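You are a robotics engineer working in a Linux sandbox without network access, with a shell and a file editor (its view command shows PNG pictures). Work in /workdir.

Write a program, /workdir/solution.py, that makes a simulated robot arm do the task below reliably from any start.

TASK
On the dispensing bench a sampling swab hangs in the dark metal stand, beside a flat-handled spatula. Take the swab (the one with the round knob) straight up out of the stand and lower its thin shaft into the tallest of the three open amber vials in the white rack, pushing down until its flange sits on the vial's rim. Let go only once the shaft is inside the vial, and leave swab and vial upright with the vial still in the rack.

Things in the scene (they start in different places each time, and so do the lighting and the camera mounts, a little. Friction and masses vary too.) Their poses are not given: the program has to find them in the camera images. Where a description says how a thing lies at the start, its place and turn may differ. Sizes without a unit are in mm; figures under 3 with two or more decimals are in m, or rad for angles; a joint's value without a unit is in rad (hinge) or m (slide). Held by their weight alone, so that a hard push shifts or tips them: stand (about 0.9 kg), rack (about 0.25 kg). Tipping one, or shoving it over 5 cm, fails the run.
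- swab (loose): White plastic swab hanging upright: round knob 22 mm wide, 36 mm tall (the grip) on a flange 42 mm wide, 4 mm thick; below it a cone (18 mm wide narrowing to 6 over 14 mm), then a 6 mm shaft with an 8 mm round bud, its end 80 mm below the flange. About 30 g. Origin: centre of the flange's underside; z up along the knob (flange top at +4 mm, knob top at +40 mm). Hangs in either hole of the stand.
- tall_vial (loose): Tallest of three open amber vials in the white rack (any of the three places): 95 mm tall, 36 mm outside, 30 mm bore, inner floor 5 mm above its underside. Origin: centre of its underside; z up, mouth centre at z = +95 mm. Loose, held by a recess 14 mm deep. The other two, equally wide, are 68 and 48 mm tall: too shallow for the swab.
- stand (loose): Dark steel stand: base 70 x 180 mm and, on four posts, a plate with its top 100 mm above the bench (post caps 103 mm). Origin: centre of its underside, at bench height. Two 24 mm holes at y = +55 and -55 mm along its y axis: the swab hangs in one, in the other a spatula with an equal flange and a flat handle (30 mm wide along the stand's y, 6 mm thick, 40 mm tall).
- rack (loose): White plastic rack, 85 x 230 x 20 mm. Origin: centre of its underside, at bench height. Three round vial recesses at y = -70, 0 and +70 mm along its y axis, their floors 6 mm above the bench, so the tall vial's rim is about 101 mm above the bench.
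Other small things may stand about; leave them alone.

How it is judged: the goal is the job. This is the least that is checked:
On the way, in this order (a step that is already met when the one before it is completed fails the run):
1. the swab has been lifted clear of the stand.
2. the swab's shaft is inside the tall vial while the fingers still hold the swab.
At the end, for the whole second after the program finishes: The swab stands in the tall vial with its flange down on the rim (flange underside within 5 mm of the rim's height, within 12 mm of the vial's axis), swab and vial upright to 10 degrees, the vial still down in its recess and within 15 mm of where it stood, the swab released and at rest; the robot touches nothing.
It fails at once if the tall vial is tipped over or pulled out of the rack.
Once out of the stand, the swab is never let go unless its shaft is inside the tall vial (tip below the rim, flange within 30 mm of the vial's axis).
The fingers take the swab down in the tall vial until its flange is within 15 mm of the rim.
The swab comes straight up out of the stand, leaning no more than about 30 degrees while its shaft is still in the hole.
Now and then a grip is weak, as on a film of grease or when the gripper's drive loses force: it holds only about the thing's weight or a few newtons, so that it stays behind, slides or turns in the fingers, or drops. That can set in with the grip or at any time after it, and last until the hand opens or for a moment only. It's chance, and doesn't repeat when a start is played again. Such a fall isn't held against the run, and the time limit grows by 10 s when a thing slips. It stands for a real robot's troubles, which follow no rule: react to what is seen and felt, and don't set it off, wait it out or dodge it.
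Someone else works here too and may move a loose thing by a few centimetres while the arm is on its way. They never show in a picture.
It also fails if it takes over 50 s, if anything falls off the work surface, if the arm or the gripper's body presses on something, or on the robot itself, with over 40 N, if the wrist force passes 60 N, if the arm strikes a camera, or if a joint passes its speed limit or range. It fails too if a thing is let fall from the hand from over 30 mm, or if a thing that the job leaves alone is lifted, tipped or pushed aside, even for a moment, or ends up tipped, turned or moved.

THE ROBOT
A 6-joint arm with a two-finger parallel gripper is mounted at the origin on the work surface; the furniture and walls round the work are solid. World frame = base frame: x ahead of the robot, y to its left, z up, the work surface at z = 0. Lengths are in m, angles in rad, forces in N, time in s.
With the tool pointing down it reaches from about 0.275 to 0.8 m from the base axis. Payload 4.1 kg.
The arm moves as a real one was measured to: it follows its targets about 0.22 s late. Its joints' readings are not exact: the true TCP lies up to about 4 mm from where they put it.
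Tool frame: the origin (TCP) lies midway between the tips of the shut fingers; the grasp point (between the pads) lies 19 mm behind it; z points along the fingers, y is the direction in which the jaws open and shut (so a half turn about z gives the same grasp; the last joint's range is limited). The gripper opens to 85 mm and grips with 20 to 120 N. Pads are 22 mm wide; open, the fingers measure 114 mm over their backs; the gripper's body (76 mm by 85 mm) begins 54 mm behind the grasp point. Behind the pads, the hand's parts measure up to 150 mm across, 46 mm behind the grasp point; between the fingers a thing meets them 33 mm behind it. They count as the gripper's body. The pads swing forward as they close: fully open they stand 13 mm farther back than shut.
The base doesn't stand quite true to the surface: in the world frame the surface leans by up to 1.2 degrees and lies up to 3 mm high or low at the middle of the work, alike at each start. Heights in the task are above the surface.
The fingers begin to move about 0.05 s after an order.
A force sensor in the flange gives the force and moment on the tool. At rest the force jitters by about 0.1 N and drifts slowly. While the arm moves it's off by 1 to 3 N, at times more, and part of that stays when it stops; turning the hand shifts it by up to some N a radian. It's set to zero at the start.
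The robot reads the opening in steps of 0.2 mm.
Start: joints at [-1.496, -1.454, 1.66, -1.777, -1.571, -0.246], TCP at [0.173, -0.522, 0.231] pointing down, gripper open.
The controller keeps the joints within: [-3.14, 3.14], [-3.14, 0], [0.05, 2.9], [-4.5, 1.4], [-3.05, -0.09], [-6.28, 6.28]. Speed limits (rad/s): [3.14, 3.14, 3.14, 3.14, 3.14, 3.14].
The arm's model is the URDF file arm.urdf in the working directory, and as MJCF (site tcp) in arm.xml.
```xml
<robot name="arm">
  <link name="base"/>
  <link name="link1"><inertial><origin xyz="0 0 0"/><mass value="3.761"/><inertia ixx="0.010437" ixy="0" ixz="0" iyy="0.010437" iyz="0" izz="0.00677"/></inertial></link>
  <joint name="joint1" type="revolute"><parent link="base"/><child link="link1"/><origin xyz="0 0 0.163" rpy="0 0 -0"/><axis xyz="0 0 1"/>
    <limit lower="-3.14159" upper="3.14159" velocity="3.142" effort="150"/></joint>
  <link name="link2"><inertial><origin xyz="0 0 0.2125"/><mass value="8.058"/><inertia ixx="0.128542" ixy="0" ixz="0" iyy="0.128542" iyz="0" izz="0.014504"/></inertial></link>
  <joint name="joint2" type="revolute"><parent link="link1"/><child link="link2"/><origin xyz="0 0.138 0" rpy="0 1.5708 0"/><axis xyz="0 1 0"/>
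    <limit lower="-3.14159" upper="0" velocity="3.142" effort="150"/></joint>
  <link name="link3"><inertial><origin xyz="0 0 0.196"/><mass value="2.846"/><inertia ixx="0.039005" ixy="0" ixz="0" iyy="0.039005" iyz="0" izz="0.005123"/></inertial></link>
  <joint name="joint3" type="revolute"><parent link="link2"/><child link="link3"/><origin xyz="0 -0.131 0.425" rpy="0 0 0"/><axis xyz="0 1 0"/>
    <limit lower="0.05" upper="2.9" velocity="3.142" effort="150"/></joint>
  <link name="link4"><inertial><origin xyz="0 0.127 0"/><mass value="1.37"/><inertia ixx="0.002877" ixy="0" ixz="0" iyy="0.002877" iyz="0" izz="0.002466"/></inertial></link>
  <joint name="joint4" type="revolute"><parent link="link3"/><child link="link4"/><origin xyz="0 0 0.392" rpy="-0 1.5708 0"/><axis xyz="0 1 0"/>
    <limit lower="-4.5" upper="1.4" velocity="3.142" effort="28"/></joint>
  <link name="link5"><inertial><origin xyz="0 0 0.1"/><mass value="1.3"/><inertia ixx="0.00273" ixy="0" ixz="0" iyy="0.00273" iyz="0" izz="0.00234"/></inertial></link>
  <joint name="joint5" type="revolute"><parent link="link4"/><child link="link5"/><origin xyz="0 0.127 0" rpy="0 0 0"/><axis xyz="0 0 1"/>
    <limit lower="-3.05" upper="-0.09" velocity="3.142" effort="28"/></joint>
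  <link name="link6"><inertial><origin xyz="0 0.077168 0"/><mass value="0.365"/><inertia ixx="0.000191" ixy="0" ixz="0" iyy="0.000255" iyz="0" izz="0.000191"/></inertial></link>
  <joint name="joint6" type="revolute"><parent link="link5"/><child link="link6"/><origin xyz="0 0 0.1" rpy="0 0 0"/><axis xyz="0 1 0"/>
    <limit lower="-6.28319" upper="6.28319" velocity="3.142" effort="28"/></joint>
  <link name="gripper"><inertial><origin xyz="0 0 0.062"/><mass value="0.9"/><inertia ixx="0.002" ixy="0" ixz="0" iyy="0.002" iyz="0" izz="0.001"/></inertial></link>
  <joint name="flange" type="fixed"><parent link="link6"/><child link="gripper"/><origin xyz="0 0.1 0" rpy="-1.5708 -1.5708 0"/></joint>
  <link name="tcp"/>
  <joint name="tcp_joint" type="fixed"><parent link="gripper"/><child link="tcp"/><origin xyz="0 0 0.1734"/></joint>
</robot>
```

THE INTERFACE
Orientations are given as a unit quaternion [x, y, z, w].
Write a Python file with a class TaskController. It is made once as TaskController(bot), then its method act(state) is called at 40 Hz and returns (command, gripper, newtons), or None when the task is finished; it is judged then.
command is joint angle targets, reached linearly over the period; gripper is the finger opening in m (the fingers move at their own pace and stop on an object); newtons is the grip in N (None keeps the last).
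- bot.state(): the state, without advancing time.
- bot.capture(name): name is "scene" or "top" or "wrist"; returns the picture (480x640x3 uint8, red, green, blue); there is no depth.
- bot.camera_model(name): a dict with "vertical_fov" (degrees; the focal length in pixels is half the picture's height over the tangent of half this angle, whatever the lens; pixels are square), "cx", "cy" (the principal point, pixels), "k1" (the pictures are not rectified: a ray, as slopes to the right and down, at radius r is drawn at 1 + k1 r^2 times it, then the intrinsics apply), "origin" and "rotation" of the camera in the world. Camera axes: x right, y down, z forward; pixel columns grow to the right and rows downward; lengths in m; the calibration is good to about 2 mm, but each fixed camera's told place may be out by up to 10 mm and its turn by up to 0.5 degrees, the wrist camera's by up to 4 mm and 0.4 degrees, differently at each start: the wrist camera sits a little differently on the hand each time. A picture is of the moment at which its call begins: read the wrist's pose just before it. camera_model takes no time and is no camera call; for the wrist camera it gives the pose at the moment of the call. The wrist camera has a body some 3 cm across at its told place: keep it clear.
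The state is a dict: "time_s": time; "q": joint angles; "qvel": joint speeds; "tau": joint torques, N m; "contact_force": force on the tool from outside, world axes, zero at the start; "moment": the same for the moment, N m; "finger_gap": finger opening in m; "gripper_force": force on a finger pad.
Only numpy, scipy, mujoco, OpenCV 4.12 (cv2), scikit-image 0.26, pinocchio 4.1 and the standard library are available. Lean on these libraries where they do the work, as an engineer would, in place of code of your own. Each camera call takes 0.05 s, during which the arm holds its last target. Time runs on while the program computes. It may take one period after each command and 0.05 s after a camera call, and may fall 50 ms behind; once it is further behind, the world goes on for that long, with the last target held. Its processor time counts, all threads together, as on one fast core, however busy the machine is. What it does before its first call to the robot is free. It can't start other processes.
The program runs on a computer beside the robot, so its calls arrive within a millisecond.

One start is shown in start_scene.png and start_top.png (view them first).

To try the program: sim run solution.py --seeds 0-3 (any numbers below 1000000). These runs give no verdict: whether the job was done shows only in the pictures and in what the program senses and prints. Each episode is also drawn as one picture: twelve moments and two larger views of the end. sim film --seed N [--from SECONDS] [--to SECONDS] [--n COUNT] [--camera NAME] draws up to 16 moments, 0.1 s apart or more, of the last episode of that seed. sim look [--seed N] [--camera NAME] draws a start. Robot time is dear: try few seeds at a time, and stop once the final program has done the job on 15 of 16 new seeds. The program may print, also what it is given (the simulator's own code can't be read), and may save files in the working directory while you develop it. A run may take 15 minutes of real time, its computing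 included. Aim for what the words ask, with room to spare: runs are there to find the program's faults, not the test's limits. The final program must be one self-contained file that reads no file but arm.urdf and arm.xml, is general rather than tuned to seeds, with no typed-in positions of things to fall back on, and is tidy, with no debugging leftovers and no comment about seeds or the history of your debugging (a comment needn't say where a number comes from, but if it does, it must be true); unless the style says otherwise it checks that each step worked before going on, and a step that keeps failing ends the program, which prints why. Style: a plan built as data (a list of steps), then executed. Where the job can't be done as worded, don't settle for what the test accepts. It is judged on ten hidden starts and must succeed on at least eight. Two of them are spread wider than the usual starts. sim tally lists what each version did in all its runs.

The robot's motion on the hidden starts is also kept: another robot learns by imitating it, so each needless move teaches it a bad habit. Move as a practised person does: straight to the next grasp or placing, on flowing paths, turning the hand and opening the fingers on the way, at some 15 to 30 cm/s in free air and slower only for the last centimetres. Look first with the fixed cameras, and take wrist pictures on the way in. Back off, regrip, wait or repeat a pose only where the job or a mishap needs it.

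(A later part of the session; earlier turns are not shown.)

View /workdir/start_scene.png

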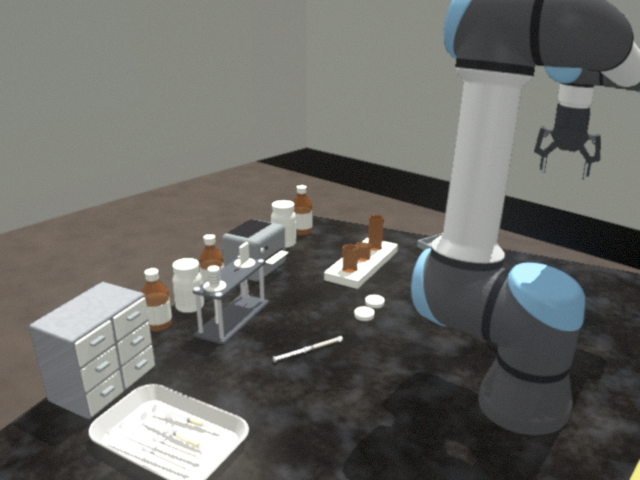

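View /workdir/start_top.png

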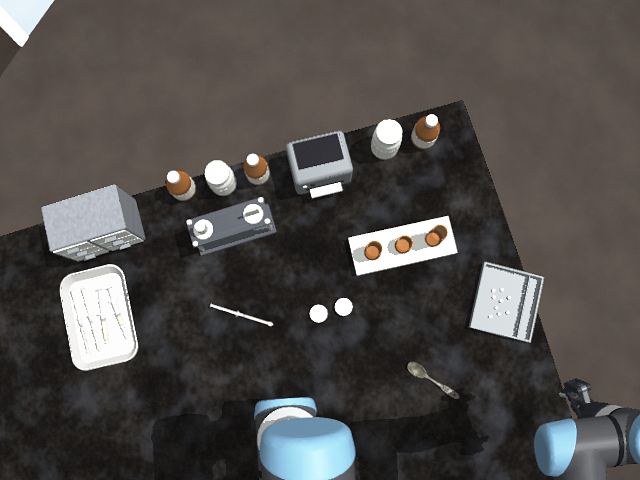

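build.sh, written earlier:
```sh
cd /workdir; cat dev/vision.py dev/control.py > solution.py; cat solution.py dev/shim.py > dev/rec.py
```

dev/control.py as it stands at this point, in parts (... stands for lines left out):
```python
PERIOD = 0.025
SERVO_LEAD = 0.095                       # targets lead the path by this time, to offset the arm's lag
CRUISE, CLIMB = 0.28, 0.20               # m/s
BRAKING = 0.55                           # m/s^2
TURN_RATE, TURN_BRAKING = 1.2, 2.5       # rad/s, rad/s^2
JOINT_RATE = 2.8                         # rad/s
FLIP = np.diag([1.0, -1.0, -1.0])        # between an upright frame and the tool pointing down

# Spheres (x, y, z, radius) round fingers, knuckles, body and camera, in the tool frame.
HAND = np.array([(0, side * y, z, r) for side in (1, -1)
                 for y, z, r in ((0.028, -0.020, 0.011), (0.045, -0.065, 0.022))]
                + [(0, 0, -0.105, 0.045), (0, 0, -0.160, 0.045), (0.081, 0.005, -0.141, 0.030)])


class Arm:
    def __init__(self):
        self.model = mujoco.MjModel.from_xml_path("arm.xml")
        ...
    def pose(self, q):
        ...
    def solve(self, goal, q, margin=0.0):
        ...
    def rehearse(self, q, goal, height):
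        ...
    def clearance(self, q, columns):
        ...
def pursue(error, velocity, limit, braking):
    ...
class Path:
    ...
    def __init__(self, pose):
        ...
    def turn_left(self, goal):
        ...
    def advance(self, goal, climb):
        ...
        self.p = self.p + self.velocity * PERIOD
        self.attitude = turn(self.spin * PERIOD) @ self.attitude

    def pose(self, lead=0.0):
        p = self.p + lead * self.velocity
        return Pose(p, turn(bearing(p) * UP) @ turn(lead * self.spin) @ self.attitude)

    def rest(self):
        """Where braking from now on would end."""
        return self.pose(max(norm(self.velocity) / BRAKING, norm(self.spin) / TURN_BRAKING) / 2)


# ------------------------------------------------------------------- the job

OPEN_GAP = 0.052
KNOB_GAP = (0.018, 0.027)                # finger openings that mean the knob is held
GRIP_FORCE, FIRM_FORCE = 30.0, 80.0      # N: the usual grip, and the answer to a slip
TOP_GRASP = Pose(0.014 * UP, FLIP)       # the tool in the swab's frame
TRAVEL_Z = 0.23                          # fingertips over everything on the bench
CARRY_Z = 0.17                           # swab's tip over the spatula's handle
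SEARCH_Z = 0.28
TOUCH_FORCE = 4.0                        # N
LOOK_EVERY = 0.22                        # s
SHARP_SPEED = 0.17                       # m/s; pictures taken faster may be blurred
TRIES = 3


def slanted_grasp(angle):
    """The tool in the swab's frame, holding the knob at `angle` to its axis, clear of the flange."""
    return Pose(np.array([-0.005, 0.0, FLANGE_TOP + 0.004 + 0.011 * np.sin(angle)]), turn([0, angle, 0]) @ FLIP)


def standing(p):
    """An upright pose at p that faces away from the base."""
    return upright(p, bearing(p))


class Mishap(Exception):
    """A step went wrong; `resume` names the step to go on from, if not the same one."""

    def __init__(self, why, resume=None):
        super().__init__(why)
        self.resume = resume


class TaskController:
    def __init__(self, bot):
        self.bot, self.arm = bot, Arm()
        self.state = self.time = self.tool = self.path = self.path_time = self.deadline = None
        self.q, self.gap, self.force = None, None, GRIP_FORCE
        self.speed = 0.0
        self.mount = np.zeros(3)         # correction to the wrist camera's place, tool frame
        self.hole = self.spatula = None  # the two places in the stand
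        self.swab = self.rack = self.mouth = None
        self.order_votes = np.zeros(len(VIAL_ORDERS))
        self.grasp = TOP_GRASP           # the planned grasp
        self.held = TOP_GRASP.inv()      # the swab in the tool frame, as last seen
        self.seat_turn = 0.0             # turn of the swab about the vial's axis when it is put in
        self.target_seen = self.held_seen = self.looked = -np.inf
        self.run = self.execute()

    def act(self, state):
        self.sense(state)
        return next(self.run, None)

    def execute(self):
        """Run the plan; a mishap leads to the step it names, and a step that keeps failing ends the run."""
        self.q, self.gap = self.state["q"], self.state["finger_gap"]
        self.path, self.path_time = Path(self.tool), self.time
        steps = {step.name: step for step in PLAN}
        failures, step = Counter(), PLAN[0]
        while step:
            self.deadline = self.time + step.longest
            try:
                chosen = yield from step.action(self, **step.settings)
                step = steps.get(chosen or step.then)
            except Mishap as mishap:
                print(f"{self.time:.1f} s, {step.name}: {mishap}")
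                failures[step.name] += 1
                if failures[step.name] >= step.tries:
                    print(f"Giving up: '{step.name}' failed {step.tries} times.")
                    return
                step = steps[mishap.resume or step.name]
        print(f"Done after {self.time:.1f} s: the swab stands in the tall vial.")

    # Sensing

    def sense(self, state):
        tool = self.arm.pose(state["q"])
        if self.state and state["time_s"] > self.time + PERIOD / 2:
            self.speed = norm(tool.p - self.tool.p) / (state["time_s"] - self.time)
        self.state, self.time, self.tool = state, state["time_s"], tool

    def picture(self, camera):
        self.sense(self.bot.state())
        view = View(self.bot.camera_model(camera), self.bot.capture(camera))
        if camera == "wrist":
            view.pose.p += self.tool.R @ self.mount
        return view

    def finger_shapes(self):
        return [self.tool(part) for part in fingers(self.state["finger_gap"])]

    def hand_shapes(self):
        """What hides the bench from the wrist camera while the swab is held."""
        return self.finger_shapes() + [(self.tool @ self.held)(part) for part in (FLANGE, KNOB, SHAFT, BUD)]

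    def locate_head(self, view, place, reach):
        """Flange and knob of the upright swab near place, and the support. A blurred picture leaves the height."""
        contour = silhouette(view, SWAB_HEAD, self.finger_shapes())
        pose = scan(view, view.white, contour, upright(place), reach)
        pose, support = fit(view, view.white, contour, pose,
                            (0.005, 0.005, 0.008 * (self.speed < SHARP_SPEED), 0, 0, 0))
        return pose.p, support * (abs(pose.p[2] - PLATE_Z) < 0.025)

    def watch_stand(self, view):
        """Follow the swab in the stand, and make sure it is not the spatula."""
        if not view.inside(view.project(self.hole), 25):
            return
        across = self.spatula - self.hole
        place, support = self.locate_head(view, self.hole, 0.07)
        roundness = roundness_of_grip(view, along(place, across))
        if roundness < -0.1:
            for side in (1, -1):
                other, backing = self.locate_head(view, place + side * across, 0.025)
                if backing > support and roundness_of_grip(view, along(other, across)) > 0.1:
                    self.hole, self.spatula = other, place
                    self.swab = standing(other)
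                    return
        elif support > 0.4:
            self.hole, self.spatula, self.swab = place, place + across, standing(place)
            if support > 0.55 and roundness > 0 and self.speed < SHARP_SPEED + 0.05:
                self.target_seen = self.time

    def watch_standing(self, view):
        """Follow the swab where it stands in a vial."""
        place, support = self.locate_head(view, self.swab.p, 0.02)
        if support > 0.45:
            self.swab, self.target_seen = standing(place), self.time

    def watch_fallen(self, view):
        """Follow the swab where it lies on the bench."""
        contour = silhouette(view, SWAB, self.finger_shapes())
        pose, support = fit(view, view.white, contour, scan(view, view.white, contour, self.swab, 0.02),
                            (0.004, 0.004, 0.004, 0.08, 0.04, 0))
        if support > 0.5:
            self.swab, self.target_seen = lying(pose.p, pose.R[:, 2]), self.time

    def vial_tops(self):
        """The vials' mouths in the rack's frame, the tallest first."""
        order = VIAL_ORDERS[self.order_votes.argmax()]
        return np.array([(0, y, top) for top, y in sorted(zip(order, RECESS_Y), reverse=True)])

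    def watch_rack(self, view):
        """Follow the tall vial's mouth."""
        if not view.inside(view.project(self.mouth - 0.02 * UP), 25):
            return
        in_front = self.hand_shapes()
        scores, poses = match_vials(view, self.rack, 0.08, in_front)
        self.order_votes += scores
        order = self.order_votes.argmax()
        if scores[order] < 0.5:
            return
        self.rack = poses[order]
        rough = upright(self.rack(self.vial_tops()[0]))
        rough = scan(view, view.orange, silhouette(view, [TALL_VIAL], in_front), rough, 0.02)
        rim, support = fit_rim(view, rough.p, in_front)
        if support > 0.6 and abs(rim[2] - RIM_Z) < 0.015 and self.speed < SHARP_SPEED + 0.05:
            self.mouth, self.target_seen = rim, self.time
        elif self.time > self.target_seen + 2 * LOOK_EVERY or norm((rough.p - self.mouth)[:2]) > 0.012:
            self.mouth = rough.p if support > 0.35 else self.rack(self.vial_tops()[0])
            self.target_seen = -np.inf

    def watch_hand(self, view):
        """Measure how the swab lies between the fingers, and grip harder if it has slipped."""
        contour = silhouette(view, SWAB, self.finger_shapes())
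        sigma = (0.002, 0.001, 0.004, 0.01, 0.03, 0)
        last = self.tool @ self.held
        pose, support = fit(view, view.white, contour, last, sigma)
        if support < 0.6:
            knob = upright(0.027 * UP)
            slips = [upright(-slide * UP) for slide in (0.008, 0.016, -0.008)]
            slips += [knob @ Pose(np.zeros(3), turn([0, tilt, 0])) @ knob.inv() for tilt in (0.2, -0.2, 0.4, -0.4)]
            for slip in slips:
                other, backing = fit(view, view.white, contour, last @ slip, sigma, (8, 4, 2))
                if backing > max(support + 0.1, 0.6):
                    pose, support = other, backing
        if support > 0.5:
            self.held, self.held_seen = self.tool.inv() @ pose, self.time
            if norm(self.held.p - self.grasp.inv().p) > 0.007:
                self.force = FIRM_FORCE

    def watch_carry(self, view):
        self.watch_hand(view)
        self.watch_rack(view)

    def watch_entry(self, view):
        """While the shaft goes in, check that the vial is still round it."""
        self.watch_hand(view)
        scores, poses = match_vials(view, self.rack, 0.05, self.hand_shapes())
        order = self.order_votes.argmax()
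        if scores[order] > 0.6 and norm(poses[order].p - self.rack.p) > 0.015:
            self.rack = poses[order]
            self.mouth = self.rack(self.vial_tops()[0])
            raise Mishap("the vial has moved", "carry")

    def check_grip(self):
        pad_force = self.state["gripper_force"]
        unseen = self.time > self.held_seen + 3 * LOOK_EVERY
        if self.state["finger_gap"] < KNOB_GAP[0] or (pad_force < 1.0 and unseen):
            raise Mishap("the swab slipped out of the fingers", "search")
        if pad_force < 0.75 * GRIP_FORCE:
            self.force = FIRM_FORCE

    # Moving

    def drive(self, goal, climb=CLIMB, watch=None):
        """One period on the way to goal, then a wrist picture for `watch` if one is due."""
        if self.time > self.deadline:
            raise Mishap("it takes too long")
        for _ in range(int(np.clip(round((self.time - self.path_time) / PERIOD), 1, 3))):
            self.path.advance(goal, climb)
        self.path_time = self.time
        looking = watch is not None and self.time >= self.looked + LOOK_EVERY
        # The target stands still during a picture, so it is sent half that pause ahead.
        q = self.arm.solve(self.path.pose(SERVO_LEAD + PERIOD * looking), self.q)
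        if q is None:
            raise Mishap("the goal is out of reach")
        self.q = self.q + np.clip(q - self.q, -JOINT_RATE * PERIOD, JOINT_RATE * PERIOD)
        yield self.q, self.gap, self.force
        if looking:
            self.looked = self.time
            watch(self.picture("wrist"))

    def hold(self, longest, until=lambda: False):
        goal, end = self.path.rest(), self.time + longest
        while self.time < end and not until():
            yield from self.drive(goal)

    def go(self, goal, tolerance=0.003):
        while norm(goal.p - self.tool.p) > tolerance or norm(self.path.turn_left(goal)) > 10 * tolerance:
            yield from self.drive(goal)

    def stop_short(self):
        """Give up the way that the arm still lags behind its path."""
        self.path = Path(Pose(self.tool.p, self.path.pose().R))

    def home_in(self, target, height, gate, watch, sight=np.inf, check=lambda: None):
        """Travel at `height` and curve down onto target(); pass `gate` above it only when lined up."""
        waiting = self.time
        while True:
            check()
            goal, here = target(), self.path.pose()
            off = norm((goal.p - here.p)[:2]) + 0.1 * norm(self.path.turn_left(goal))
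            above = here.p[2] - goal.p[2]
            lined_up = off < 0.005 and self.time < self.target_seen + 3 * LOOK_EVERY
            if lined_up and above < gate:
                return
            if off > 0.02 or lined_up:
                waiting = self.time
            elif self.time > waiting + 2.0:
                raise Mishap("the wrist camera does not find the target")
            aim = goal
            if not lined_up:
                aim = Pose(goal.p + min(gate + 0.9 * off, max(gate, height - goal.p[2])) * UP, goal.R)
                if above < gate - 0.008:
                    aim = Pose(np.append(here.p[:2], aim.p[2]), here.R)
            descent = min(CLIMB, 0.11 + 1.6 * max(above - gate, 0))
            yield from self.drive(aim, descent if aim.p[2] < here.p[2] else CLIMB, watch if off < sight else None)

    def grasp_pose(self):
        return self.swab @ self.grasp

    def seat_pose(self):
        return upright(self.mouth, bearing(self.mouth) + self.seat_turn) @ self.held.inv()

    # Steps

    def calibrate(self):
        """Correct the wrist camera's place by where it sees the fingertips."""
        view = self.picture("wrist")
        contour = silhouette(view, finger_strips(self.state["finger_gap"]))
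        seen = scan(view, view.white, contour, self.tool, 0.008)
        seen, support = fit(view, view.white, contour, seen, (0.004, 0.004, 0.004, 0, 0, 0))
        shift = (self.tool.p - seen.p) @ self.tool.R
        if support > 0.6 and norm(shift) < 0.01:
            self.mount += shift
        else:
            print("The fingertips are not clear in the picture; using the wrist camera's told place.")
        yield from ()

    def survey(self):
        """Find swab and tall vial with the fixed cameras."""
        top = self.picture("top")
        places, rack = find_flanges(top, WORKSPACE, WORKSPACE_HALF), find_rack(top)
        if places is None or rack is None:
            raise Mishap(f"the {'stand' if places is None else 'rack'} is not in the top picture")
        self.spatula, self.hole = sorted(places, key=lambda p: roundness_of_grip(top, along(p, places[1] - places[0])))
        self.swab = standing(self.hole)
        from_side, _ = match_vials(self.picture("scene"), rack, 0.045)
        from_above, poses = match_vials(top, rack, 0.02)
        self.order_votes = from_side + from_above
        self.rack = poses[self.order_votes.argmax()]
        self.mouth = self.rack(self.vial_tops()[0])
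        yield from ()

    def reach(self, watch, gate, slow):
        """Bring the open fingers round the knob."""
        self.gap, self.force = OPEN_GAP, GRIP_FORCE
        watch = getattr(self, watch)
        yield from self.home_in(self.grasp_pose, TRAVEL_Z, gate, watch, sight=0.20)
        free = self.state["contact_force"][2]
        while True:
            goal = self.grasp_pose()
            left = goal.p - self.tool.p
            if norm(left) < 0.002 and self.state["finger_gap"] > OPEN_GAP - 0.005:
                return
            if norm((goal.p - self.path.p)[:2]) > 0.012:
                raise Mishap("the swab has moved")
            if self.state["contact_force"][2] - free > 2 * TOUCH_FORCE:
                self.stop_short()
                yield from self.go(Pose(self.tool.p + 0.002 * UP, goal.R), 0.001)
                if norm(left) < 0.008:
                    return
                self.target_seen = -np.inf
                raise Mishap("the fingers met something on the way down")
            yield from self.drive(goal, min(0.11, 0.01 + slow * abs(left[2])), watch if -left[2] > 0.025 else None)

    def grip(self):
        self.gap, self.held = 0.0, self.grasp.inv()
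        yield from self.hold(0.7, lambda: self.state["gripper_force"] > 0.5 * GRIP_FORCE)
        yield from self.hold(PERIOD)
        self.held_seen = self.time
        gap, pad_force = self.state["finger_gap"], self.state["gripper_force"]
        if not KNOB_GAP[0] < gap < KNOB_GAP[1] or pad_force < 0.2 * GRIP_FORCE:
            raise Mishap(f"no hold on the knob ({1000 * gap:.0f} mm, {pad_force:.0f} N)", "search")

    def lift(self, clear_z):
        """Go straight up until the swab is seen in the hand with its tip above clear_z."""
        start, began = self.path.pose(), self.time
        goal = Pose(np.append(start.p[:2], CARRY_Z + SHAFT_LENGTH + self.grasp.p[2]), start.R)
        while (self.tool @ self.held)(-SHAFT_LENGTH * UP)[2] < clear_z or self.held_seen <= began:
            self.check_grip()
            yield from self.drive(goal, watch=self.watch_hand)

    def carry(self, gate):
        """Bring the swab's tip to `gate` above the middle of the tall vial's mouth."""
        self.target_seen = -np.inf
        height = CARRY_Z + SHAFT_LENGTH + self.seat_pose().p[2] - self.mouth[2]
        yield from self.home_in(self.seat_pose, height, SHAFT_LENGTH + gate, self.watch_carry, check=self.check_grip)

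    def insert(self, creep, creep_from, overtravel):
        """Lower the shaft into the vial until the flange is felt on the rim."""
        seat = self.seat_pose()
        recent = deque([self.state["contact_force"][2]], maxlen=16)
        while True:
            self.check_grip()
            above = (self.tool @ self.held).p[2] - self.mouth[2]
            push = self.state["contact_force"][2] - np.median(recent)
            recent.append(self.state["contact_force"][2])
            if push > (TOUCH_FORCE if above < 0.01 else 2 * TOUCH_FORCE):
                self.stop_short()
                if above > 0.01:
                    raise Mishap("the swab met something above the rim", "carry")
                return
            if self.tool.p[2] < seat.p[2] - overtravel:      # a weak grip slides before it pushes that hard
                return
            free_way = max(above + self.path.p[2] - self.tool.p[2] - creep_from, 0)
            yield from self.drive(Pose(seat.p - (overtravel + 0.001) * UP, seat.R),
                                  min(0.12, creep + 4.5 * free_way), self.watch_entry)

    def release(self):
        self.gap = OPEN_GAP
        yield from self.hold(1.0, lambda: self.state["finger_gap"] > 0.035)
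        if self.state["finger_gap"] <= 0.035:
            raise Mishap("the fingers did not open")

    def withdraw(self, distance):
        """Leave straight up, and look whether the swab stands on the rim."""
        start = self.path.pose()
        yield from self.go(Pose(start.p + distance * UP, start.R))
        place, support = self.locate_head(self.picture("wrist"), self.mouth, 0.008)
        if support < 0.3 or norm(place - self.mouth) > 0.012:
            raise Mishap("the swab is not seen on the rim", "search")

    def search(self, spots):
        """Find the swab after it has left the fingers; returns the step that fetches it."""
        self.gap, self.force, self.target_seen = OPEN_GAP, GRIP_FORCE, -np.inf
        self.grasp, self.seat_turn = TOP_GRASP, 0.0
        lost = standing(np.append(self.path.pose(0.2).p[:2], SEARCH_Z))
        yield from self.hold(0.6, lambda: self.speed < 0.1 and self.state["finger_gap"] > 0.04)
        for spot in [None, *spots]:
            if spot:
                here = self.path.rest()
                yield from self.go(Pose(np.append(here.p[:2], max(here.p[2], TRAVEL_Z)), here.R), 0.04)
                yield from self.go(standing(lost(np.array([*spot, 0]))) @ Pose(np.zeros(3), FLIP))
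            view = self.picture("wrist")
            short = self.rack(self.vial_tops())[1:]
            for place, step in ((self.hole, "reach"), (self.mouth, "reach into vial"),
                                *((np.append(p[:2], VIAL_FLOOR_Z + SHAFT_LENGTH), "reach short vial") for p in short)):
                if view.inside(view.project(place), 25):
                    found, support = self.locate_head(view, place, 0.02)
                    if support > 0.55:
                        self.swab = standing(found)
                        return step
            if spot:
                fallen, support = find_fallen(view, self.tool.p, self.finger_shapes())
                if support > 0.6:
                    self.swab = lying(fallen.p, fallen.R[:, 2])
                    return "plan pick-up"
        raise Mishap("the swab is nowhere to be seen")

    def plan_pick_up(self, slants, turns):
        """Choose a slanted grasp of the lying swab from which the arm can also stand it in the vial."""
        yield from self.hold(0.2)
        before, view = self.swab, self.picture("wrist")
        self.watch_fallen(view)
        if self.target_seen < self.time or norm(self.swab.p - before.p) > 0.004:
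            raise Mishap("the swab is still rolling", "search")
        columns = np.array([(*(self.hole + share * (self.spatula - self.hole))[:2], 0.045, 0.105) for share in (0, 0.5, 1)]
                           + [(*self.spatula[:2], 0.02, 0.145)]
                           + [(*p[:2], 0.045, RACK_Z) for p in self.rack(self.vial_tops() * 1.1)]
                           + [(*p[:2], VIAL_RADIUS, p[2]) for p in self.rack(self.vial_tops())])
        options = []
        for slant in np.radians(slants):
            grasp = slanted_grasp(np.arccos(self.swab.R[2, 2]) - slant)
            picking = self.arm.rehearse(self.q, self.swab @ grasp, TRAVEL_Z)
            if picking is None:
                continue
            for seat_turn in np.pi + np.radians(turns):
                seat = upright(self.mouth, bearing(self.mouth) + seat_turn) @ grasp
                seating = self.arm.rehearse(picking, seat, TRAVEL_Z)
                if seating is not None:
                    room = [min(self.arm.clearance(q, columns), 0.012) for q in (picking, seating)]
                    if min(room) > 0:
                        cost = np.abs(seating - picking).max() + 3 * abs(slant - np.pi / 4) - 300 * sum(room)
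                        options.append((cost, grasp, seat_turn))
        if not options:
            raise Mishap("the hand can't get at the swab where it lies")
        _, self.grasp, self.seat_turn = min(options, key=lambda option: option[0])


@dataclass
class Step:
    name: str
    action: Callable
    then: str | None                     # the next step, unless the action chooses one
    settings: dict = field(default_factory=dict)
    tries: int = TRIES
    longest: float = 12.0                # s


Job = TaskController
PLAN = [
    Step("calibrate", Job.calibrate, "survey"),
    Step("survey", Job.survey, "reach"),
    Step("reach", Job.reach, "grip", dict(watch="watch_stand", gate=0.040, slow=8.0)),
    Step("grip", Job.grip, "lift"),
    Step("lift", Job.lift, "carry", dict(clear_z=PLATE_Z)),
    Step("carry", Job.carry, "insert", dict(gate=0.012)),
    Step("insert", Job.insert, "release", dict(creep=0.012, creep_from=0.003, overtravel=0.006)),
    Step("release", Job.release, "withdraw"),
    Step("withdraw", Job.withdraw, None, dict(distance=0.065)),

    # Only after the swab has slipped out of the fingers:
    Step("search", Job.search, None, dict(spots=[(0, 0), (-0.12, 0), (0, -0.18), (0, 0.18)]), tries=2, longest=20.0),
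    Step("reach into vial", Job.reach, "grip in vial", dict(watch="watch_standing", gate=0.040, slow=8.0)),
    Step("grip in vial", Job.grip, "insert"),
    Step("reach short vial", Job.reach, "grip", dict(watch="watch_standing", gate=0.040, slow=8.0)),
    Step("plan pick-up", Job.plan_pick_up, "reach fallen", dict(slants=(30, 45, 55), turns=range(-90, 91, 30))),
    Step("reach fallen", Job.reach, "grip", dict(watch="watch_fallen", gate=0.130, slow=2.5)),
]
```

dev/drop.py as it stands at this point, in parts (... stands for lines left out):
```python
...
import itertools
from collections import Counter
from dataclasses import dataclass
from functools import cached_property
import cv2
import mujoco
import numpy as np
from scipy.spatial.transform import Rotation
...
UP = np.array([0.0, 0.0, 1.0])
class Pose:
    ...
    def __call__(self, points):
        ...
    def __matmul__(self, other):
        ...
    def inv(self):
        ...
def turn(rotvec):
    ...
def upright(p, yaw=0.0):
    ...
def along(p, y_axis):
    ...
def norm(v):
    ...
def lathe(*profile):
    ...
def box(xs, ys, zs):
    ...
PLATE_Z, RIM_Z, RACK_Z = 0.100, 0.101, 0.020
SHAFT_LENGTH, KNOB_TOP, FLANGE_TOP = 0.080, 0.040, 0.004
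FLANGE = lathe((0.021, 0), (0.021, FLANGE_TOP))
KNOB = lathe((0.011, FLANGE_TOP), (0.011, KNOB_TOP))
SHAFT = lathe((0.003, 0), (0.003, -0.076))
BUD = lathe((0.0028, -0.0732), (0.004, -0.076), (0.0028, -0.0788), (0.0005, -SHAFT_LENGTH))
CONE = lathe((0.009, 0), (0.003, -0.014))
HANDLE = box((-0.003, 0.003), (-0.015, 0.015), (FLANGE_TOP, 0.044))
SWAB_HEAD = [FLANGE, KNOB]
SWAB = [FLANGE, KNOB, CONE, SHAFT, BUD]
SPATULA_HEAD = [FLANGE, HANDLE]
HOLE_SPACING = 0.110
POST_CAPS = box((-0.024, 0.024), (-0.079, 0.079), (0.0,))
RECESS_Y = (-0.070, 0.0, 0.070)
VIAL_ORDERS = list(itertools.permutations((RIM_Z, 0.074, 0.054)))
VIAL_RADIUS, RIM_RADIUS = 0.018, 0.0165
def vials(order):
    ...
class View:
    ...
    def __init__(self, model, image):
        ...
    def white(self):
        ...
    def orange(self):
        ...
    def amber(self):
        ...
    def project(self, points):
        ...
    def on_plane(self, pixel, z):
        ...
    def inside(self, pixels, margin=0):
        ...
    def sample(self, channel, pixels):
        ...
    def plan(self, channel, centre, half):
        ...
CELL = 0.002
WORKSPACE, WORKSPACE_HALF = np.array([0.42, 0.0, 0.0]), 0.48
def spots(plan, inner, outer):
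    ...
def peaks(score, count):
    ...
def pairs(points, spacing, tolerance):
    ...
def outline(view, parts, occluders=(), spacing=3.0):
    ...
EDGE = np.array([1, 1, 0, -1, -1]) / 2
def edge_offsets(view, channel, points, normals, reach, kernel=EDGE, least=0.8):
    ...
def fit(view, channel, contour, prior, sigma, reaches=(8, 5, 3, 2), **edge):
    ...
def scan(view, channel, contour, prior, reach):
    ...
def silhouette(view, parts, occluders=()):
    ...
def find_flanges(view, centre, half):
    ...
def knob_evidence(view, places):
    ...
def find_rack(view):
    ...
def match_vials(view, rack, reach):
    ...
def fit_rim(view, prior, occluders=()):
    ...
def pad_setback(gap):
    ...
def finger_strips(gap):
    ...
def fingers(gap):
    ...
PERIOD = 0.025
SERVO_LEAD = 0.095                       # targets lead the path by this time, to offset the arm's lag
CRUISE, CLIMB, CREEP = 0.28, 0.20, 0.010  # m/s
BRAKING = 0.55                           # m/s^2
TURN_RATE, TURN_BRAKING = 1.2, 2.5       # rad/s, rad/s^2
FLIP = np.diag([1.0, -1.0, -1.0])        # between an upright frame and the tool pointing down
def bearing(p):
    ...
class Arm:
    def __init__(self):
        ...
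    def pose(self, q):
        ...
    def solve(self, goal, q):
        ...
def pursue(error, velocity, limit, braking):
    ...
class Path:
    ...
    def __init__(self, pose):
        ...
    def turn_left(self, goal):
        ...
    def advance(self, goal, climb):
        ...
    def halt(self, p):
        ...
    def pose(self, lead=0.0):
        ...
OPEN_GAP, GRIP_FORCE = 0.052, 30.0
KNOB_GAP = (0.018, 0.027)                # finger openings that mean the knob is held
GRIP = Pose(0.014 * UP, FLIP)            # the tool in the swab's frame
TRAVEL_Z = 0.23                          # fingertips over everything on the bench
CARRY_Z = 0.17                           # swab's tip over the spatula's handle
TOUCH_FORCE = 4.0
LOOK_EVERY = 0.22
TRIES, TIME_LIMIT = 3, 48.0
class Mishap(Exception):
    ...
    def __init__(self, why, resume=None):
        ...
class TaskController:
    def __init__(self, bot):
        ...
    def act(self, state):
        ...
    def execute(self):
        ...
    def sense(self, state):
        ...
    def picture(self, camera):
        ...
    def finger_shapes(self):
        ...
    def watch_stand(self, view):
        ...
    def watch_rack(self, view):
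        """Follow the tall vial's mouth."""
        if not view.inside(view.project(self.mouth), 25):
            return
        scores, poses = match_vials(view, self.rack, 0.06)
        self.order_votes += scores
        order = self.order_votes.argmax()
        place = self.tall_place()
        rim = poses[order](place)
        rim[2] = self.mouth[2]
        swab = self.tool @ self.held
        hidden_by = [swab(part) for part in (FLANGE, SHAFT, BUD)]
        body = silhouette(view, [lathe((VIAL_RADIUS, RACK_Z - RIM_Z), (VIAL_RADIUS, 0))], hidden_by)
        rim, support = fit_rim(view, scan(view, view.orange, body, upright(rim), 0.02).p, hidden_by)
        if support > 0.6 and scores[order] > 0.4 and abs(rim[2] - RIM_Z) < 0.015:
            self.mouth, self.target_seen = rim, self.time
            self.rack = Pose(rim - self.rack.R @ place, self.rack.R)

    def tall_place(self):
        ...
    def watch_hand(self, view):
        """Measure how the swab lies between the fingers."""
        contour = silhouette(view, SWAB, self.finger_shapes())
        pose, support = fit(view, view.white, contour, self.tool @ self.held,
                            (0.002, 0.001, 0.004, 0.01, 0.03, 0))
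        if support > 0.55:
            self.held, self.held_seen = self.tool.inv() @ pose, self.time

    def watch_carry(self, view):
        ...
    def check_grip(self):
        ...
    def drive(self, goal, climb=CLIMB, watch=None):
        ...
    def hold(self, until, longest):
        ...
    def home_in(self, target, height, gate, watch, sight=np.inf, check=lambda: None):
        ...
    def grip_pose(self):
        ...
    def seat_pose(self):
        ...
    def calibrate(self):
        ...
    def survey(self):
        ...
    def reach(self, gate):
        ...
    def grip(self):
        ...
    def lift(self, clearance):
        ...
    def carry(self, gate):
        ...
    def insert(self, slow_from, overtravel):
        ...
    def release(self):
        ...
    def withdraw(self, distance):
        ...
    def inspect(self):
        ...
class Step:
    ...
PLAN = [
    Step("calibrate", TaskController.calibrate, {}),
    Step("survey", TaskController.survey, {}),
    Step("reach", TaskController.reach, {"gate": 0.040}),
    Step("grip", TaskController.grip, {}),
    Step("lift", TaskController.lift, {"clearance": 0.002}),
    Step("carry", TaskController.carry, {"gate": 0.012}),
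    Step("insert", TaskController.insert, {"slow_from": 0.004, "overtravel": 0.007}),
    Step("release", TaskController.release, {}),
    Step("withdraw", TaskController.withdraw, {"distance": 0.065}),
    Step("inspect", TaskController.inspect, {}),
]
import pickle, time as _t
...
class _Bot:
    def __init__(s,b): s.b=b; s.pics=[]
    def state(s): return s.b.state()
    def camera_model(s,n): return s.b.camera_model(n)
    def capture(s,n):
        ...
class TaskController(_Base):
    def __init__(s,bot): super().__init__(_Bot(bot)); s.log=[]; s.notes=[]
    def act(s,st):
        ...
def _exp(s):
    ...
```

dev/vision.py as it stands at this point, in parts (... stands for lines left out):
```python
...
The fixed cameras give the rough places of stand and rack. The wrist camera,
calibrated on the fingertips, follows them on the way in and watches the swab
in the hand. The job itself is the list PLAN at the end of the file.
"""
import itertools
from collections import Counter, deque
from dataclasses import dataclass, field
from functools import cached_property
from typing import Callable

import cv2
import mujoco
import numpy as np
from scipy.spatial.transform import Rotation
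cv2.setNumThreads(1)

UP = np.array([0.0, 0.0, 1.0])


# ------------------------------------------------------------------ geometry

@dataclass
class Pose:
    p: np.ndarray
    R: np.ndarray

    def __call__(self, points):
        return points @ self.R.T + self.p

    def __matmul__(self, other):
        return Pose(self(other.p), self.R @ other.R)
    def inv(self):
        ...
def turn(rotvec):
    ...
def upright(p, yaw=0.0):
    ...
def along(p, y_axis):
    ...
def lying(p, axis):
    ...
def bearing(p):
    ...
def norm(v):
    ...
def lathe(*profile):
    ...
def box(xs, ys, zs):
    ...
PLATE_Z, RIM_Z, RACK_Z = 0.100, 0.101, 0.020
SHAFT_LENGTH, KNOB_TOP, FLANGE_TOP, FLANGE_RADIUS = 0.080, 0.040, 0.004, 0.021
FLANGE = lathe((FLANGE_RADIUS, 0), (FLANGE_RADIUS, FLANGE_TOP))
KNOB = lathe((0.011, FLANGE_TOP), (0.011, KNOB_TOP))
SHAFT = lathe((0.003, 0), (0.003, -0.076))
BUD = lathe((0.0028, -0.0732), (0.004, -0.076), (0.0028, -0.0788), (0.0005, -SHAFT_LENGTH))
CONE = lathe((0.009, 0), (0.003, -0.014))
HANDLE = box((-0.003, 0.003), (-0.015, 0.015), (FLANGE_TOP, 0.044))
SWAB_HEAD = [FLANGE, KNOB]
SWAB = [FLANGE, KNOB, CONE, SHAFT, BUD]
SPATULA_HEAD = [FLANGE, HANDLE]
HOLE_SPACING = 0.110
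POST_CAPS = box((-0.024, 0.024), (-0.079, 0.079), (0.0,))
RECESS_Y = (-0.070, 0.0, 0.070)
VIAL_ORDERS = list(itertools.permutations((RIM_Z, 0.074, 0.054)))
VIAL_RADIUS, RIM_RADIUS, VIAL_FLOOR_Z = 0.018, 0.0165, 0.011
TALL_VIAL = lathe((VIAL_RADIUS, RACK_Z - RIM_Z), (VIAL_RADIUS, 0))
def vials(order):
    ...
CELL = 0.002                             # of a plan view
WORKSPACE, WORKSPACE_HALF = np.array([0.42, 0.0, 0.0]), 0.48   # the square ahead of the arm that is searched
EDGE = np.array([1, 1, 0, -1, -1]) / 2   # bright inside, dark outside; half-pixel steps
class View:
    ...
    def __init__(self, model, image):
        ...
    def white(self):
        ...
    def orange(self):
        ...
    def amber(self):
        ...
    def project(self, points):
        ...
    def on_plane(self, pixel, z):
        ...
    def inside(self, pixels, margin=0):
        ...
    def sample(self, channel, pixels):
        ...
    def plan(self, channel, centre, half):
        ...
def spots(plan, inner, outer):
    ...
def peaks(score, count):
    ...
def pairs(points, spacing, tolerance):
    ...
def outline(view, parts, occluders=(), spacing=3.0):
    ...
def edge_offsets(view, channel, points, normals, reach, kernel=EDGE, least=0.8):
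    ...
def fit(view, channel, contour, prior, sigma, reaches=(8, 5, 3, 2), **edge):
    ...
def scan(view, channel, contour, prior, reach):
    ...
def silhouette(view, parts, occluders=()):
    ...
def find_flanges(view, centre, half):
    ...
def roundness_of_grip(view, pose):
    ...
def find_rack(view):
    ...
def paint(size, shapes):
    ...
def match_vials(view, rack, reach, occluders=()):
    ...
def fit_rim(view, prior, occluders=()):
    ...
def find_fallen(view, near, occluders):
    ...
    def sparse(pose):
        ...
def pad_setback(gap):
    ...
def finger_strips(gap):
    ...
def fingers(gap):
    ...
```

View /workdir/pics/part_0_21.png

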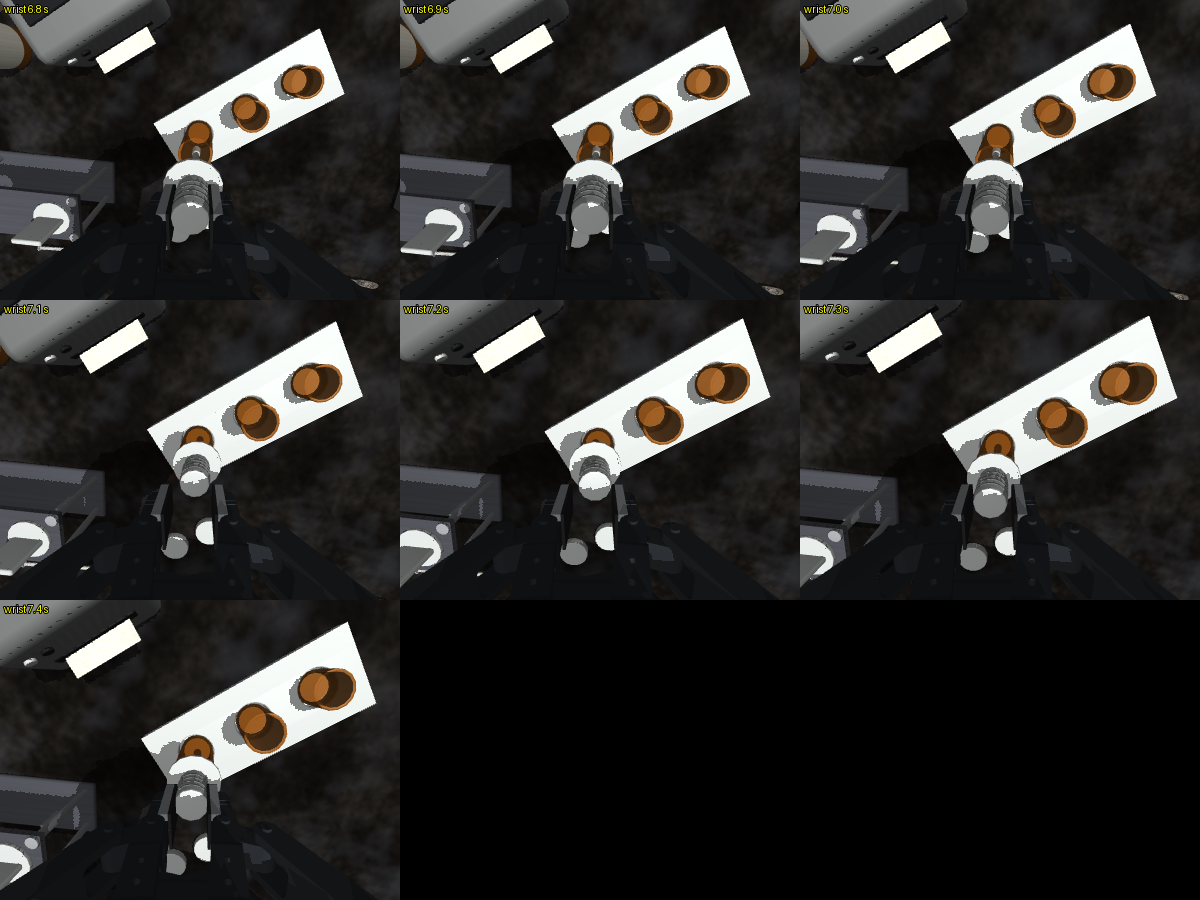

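```bash
cd /workdir; python3 - <<'E'
s=open('dev/control.py').read()
def R(a,b):
    global s
    assert s.count(a)==1,(a,s.count(a)); s=s.replace(a,b)
R("GRIP_FORCE, FIRM_FORCE = 30.0, 80.0      # N: the usual grip, and the answer to a slip",
  "GRIP_FORCE, FIRM_FORCE = 20.0, 70.0      # N: the usual grip, and the answer to a slip in free air")
R("OPEN_GAP = 0.052\n","OPEN_GAP, NARROW_GAP = 0.052, 0.031      # round the standing knob, and round the lying one\n")
R("((0.028, -0.020, 0.011), (0.045, -0.065, 0.022))","((0.019, -0.012, 0.004), (0.026, -0.045, 0.010), (0.045, -0.080, 0.018))")
R('''def slanted_grasp(angle):
    """The tool in the swab's frame, holding the knob at `angle` to its axis, clear of the flange."""
    return Pose(np.array([-0.005, 0.0, FLANGE_TOP + 0.004 + 0.011 * np.sin(angle)]), turn([0, angle, 0]) @ FLIP)
''','''def slanted_grasp(angle, roll):
    """The tool in a lying swab's frame: at `angle` to its axis, rolled about it, clear of flange and bench."""
    tips = np.array([-0.005 + 0.023 * abs(np.sin(roll)), 0.0, FLANGE_TOP + 0.005 + 0.011 * np.sin(angle)])
    return upright(np.zeros(3), roll) @ Pose(tips, turn([0, angle, 0]) @ FLIP)
''')
R("self.target_seen = self.held_seen = self.looked = -np.inf","self.target_seen = self.held_seen = self.slip_noticed = self.looked = -np.inf")
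R("view.project(self.mouth - 0.02 * UP)","view.project(self.mouth)")
R('''between the fingers, and grip harder if it has slipped."""''','''between the fingers."""''')
R('''            self.held, self.held_seen = self.tool.inv() @ pose, self.time
            if norm(self.held.p - self.grasp.inv().p) > 0.007:
                self.force = FIRM_FORCE
''','''            self.held, self.held_seen = self.tool.inv() @ pose, self.time
            if norm(pose.p - last.p) > 0.005:
                self.slip_noticed = self.time
''')
R('''    def check_grip(self):
        pad_force''','''    def check_grip(self, firm=FIRM_FORCE):
        """Notice a lost swab, and answer a slip that is seen or felt by gripping with `firm`."""
        pad_force''')
R('''            raise Mishap("the swab slipped out of the fingers", "search")
        if pad_force < 0.75 * GRIP_FORCE:
            self.force = FIRM_FORCE
''','''            if self.path.velocity[2] < 0:
                self.path.stop_at(self.tool.p[2] - 0.1 * self.path.velocity[2])
            raise Mishap("the swab slipped out of the fingers", "search")
        if pad_force < 0.75 * GRIP_FORCE:
            self.slip_noticed = self.time
        if self.time < self.slip_noticed + LOOK_EVERY:
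            self.force = firm
''')
R('''    def rest(self):''','''    def stop_at(self, z):
        """End a descent at once, giving up the way by which the arm still lags."""
        self.p[2], self.velocity[2] = z, 0.0

    def rest(self):''')
R('''    def stop_short(self):
        """Give up the way that the arm still lags behind its path."""
        self.path = Path(Pose(self.tool.p, self.path.pose().R))

''','')
R('''                self.stop_short()
                yield from self.go(Pose(self.tool.p + 0.002 * UP, goal.R), 0.001)''','''                self.path.stop_at(self.tool.p[2] + 0.002)
                yield from self.hold(0.3)''')
R("                self.stop_short()\n","                self.path.stop_at(self.tool.p[2])\n")
R('''    def reach(self, watch, gate, slow):''','''    def reach(self, watch, gap=OPEN_GAP, gate=0.040, slow=8.0):''')
R('''        """Bring the open fingers round the knob."""
        self.gap, self.force = OPEN_GAP, GRIP_FORCE''','''        """Bring the open fingers round the knob; `slow` is the final speed per metre still to go."""
        self.gap, self.force = gap, GRIP_FORCE''')
R("> OPEN_GAP - 0.005:","> gap - 0.005:")
R('dict(watch="watch_stand", gate=0.040, slow=8.0)','dict(watch=Job.watch_stand)')
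s=s.replace('dict(watch="watch_standing", gate=0.040, slow=8.0)','dict(watch=Job.watch_standing)')
R('dict(watch="watch_fallen", gate=0.130, slow=2.5)','dict(watch=Job.watch_fallen, gap=NARROW_GAP, gate=0.130, slow=2.0)')
R("        watch = getattr(self, watch)\n","        watch = partial(watch, self)\n")
R('''            self.check_grip()
            above = (self.tool @ self.held).p[2] - self.mouth[2]
''','''            above = (self.tool @ self.held).p[2] - self.mouth[2]
            if above < SHAFT_LENGTH - 0.01:
                self.force = GRIP_FORCE      # a light grip slides before it can push too hard
            self.check_grip(firm=self.force)
''')
R('''            yield from self.drive(Pose(seat.p - (overtravel + 0.001) * UP, seat.R),
                                  min(0.12, creep + 4.5 * free_way), self.watch_entry)
''','''            wary = self.time < self.slip_noticed + 2 * LOOK_EVERY
            speed = min(0.035 if wary else 0.12, 0.055 + 0.8 * free_way, creep + 4.5 * free_way)
            yield from self.drive(Pose(seat.p - (overtravel + 0.001) * UP, seat.R), speed, self.watch_entry)
''')
a=s.index("    def plan_pick_up");b=s.index("        if not options:")
s=s[:a]+'''    def obstacles(self):
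        """Stand, spatula, rack and vials as upright columns (x, y, radius, top)."""
        stand = np.linspace(self.hole, self.spatula, 5)
        rack = self.rack(np.outer(np.linspace(-0.085, 0.085, 9), [0, 1, 0]))
        return np.array([(x, y, 0.045, 0.105) for x, y, _ in stand]
                        + [(*self.spatula[:2], FLANGE_RADIUS, 0.145)]
                        + [(x, y, 0.0425, RACK_Z) for x, y, _ in rack]
                        + [(x, y, VIAL_RADIUS, top) for x, y, top in self.rack(self.vial_tops())])

    def settle(self):
        """Watch the fallen swab until it has stopped rolling."""
        while True:
            before = self.swab
            yield from self.hold(0.3)
            self.watch_fallen(self.picture("wrist"))
            if self.target_seen < self.time:
                raise Mishap("the swab has rolled out of sight", "search")
            if norm(self.swab.p - before.p) < 0.002:
                return

    def plan_pick_up(self, slants, rolls, turns):
        """Choose a slanted grasp of the lying swab from which the arm can also stand it in the vial."""
        columns, picks = self.obstacles(), []
        for slant, roll in np.radians(list(itertools.product(slants, rolls))):
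            grasp = slanted_grasp(np.arccos(self.swab.R[2, 2]) - slant, roll)
            q = self.arm.rehearse(self.q, self.swab @ grasp, TRAVEL_Z)
            room = -np.inf if q is None else self.arm.clearance(q, columns)
            if room > -0.004:                # the spheres are a little generous, and the way down is felt for
                picks.append((abs(slant - np.pi / 4) + abs(roll) - 100 * min(room, 0.008), grasp, q))
        for _, grasp, picking in sorted(picks, key=lambda pick: pick[0]):
            seats = []
            for seat_turn in np.pi + np.radians(turns):
                q = self.arm.rehearse(picking, upright(self.mouth, bearing(self.mouth) + seat_turn) @ grasp, TRAVEL_Z)
                if q is not None and self.arm.clearance(q, columns) > 0.008:
                    seats.append((np.abs(q - picking).max(), seat_turn))
            if seats:
                self.grasp, self.seat_turn = grasp, min(seats)[1]
                return
        raise Mishap("the hand can't get at the swab where it lies")
'''+s[s.index("\n\n@dataclass\nclass Step"):]
R('return "plan pick-up"','return "settle"')
R('''    Step("plan pick-up", Job.plan_pick_up, "reach fallen", dict(slants=(30, 45, 55), turns=range(-90, 91, 30))),''',
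'''    Step("settle", Job.settle, "plan pick-up", longest=5.0),
    Step("plan pick-up", Job.plan_pick_up, "reach fallen",
         dict(slants=(30, 45, 55), rolls=(0, -15, 15), turns=range(-90, 91, 30)), tries=1),''')
R("                chosen = yield from step.action(self, **step.settings)\n","""                moves = step.action(self, **step.settings)
                chosen = yield from moves or ()
""")
s=s.replace("        yield from ()\n","")
R('''    Step("reach fallen", Job.reach, "grip", dict''','''    Step("reach fallen", Job.reach, "grip",
         dict''')
R('''                print(f"Giving up: '{step.name}' failed {step.tries} times.")''','''                print(f"Giving up at step '{step.name}' after {step.tries} tries: {mishap}.")''')
open('dev/control.py','w').write(s)
s=open('dev/vision.py').read()
R("import cached_property","import cached_property, partial")
open('dev/vision.py','w').write(s)
E
sed -i 's/gripper_force.\]>10/gripper_force'"'"']>8/' dev/fault.py
sh dev/build.sh;  sim run dev/f_vial.py --seeds 21; sim run dev/f_drop.py --seeds 11; sh dev/build.sh 0.12; sim run dev/f_drop.py --seeds 23-25
```

```text
seed 21: ran (9.72 s)
  peaks (forces smoothed over 0.04 s; joint_speed as a share of its limit): {'wrist_N': 27.41, 'joint_speed': 0.23}
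  printed:
    6.7 s, insert: the swab met something above the rim
    7.2 s, insert: the swab met something above the rim
    inject vial 7.95
    8.4 s, insert: the swab slipped out of the fingers
    Giving up at step 'insert' after 3 tries: the swab slipped out of the fingers.
    data/run_85266355.pkl mount [-2.6303  0.4763  0.7219]
seed 21 drawn, picture: /workdir/pics/film_23_21.png
1 run
seed 11: ran (17.42 s, 0.17 s of it while the program computed)
  peaks (forces smoothed over 0.04 s; joint_speed as a share of its limit): {'wrist_N': 6.56, 'joint_speed': 0.43}
  printed:
    inject drop 5.275
    5.7 s, carry: the swab slipped out of the fingers
    Done after 16.1 s: the swab stands in the tall vial.
    data/run_2708299.pkl mount [ 1.8489 -0.4667 -1.4838]
seed 11 drawn, picture: /workdir/pics/film_24_11.png
1 run
seed 23: ran (17.47 s, 0.15 s of it while the program computed)
  peaks (forces smoothed over 0.04 s; joint_speed as a share of its limit): {'wrist_N': 7.09, 'joint_speed': 0.51}
  printed:
    inject drop 5.875
    6.3 s, carry: the swab slipped out of the fingers
    Done after 16.1 s: the swab stands in the tall vial.
    data/run_30147060.pkl mount [-0.7036  0.2407  2.9668]
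seed 24: ran (8.87 s, 0.15 s of it while the program computed)
  peaks (forces smoothed over 0.04 s; joint_speed as a share of its limit): {'wrist_N': 3.72, 'joint_speed': 0.23}
  printed:
    inject drop 5.025
    5.5 s, carry: the swab slipped out of the fingers
    7.5 s, plan pick-up: the hand can't get at the swab where it lies
    Giving up at step 'plan pick-up' after 1 tries: the hand can't get at the swab where it lies.
    data/run_74717397.pkl mount [-4.2733  3.4365 -1.8431]
seed 25: ran (19.02 s, 0.95 s of it while the program computed)
  peaks (forces smoothed over 0.04 s; joint_speed as a share of its limit): {'wrist_N': 45.75, 'joint_speed': 0.4}
  printed:
    inject drop 5.05
    5.5 s, carry: the swab slipped out of the fingers
    10.9 s, search: the swab is nowhere to be seen
    16.6 s, reach fallen: the fingers met something on the way down
    17.2 s, reach fallen: the fingers met something on the way down
    17.7 s, reach fallen: the fingers met something on the way down
    Giving up at step 'reach fallen' after 3 tries: the fingers met something on the way down.
    data/run_33534699.pkl mount [0.4224 2.862  0.2231]
seed 23 drawn, picture: /workdir/pics/film_27_23.png
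seed 24 drawn, picture: /workdir/pics/film_27_24.png
seed 25 drawn, picture: /workdir/pics/film_27_25.png
3 run
```

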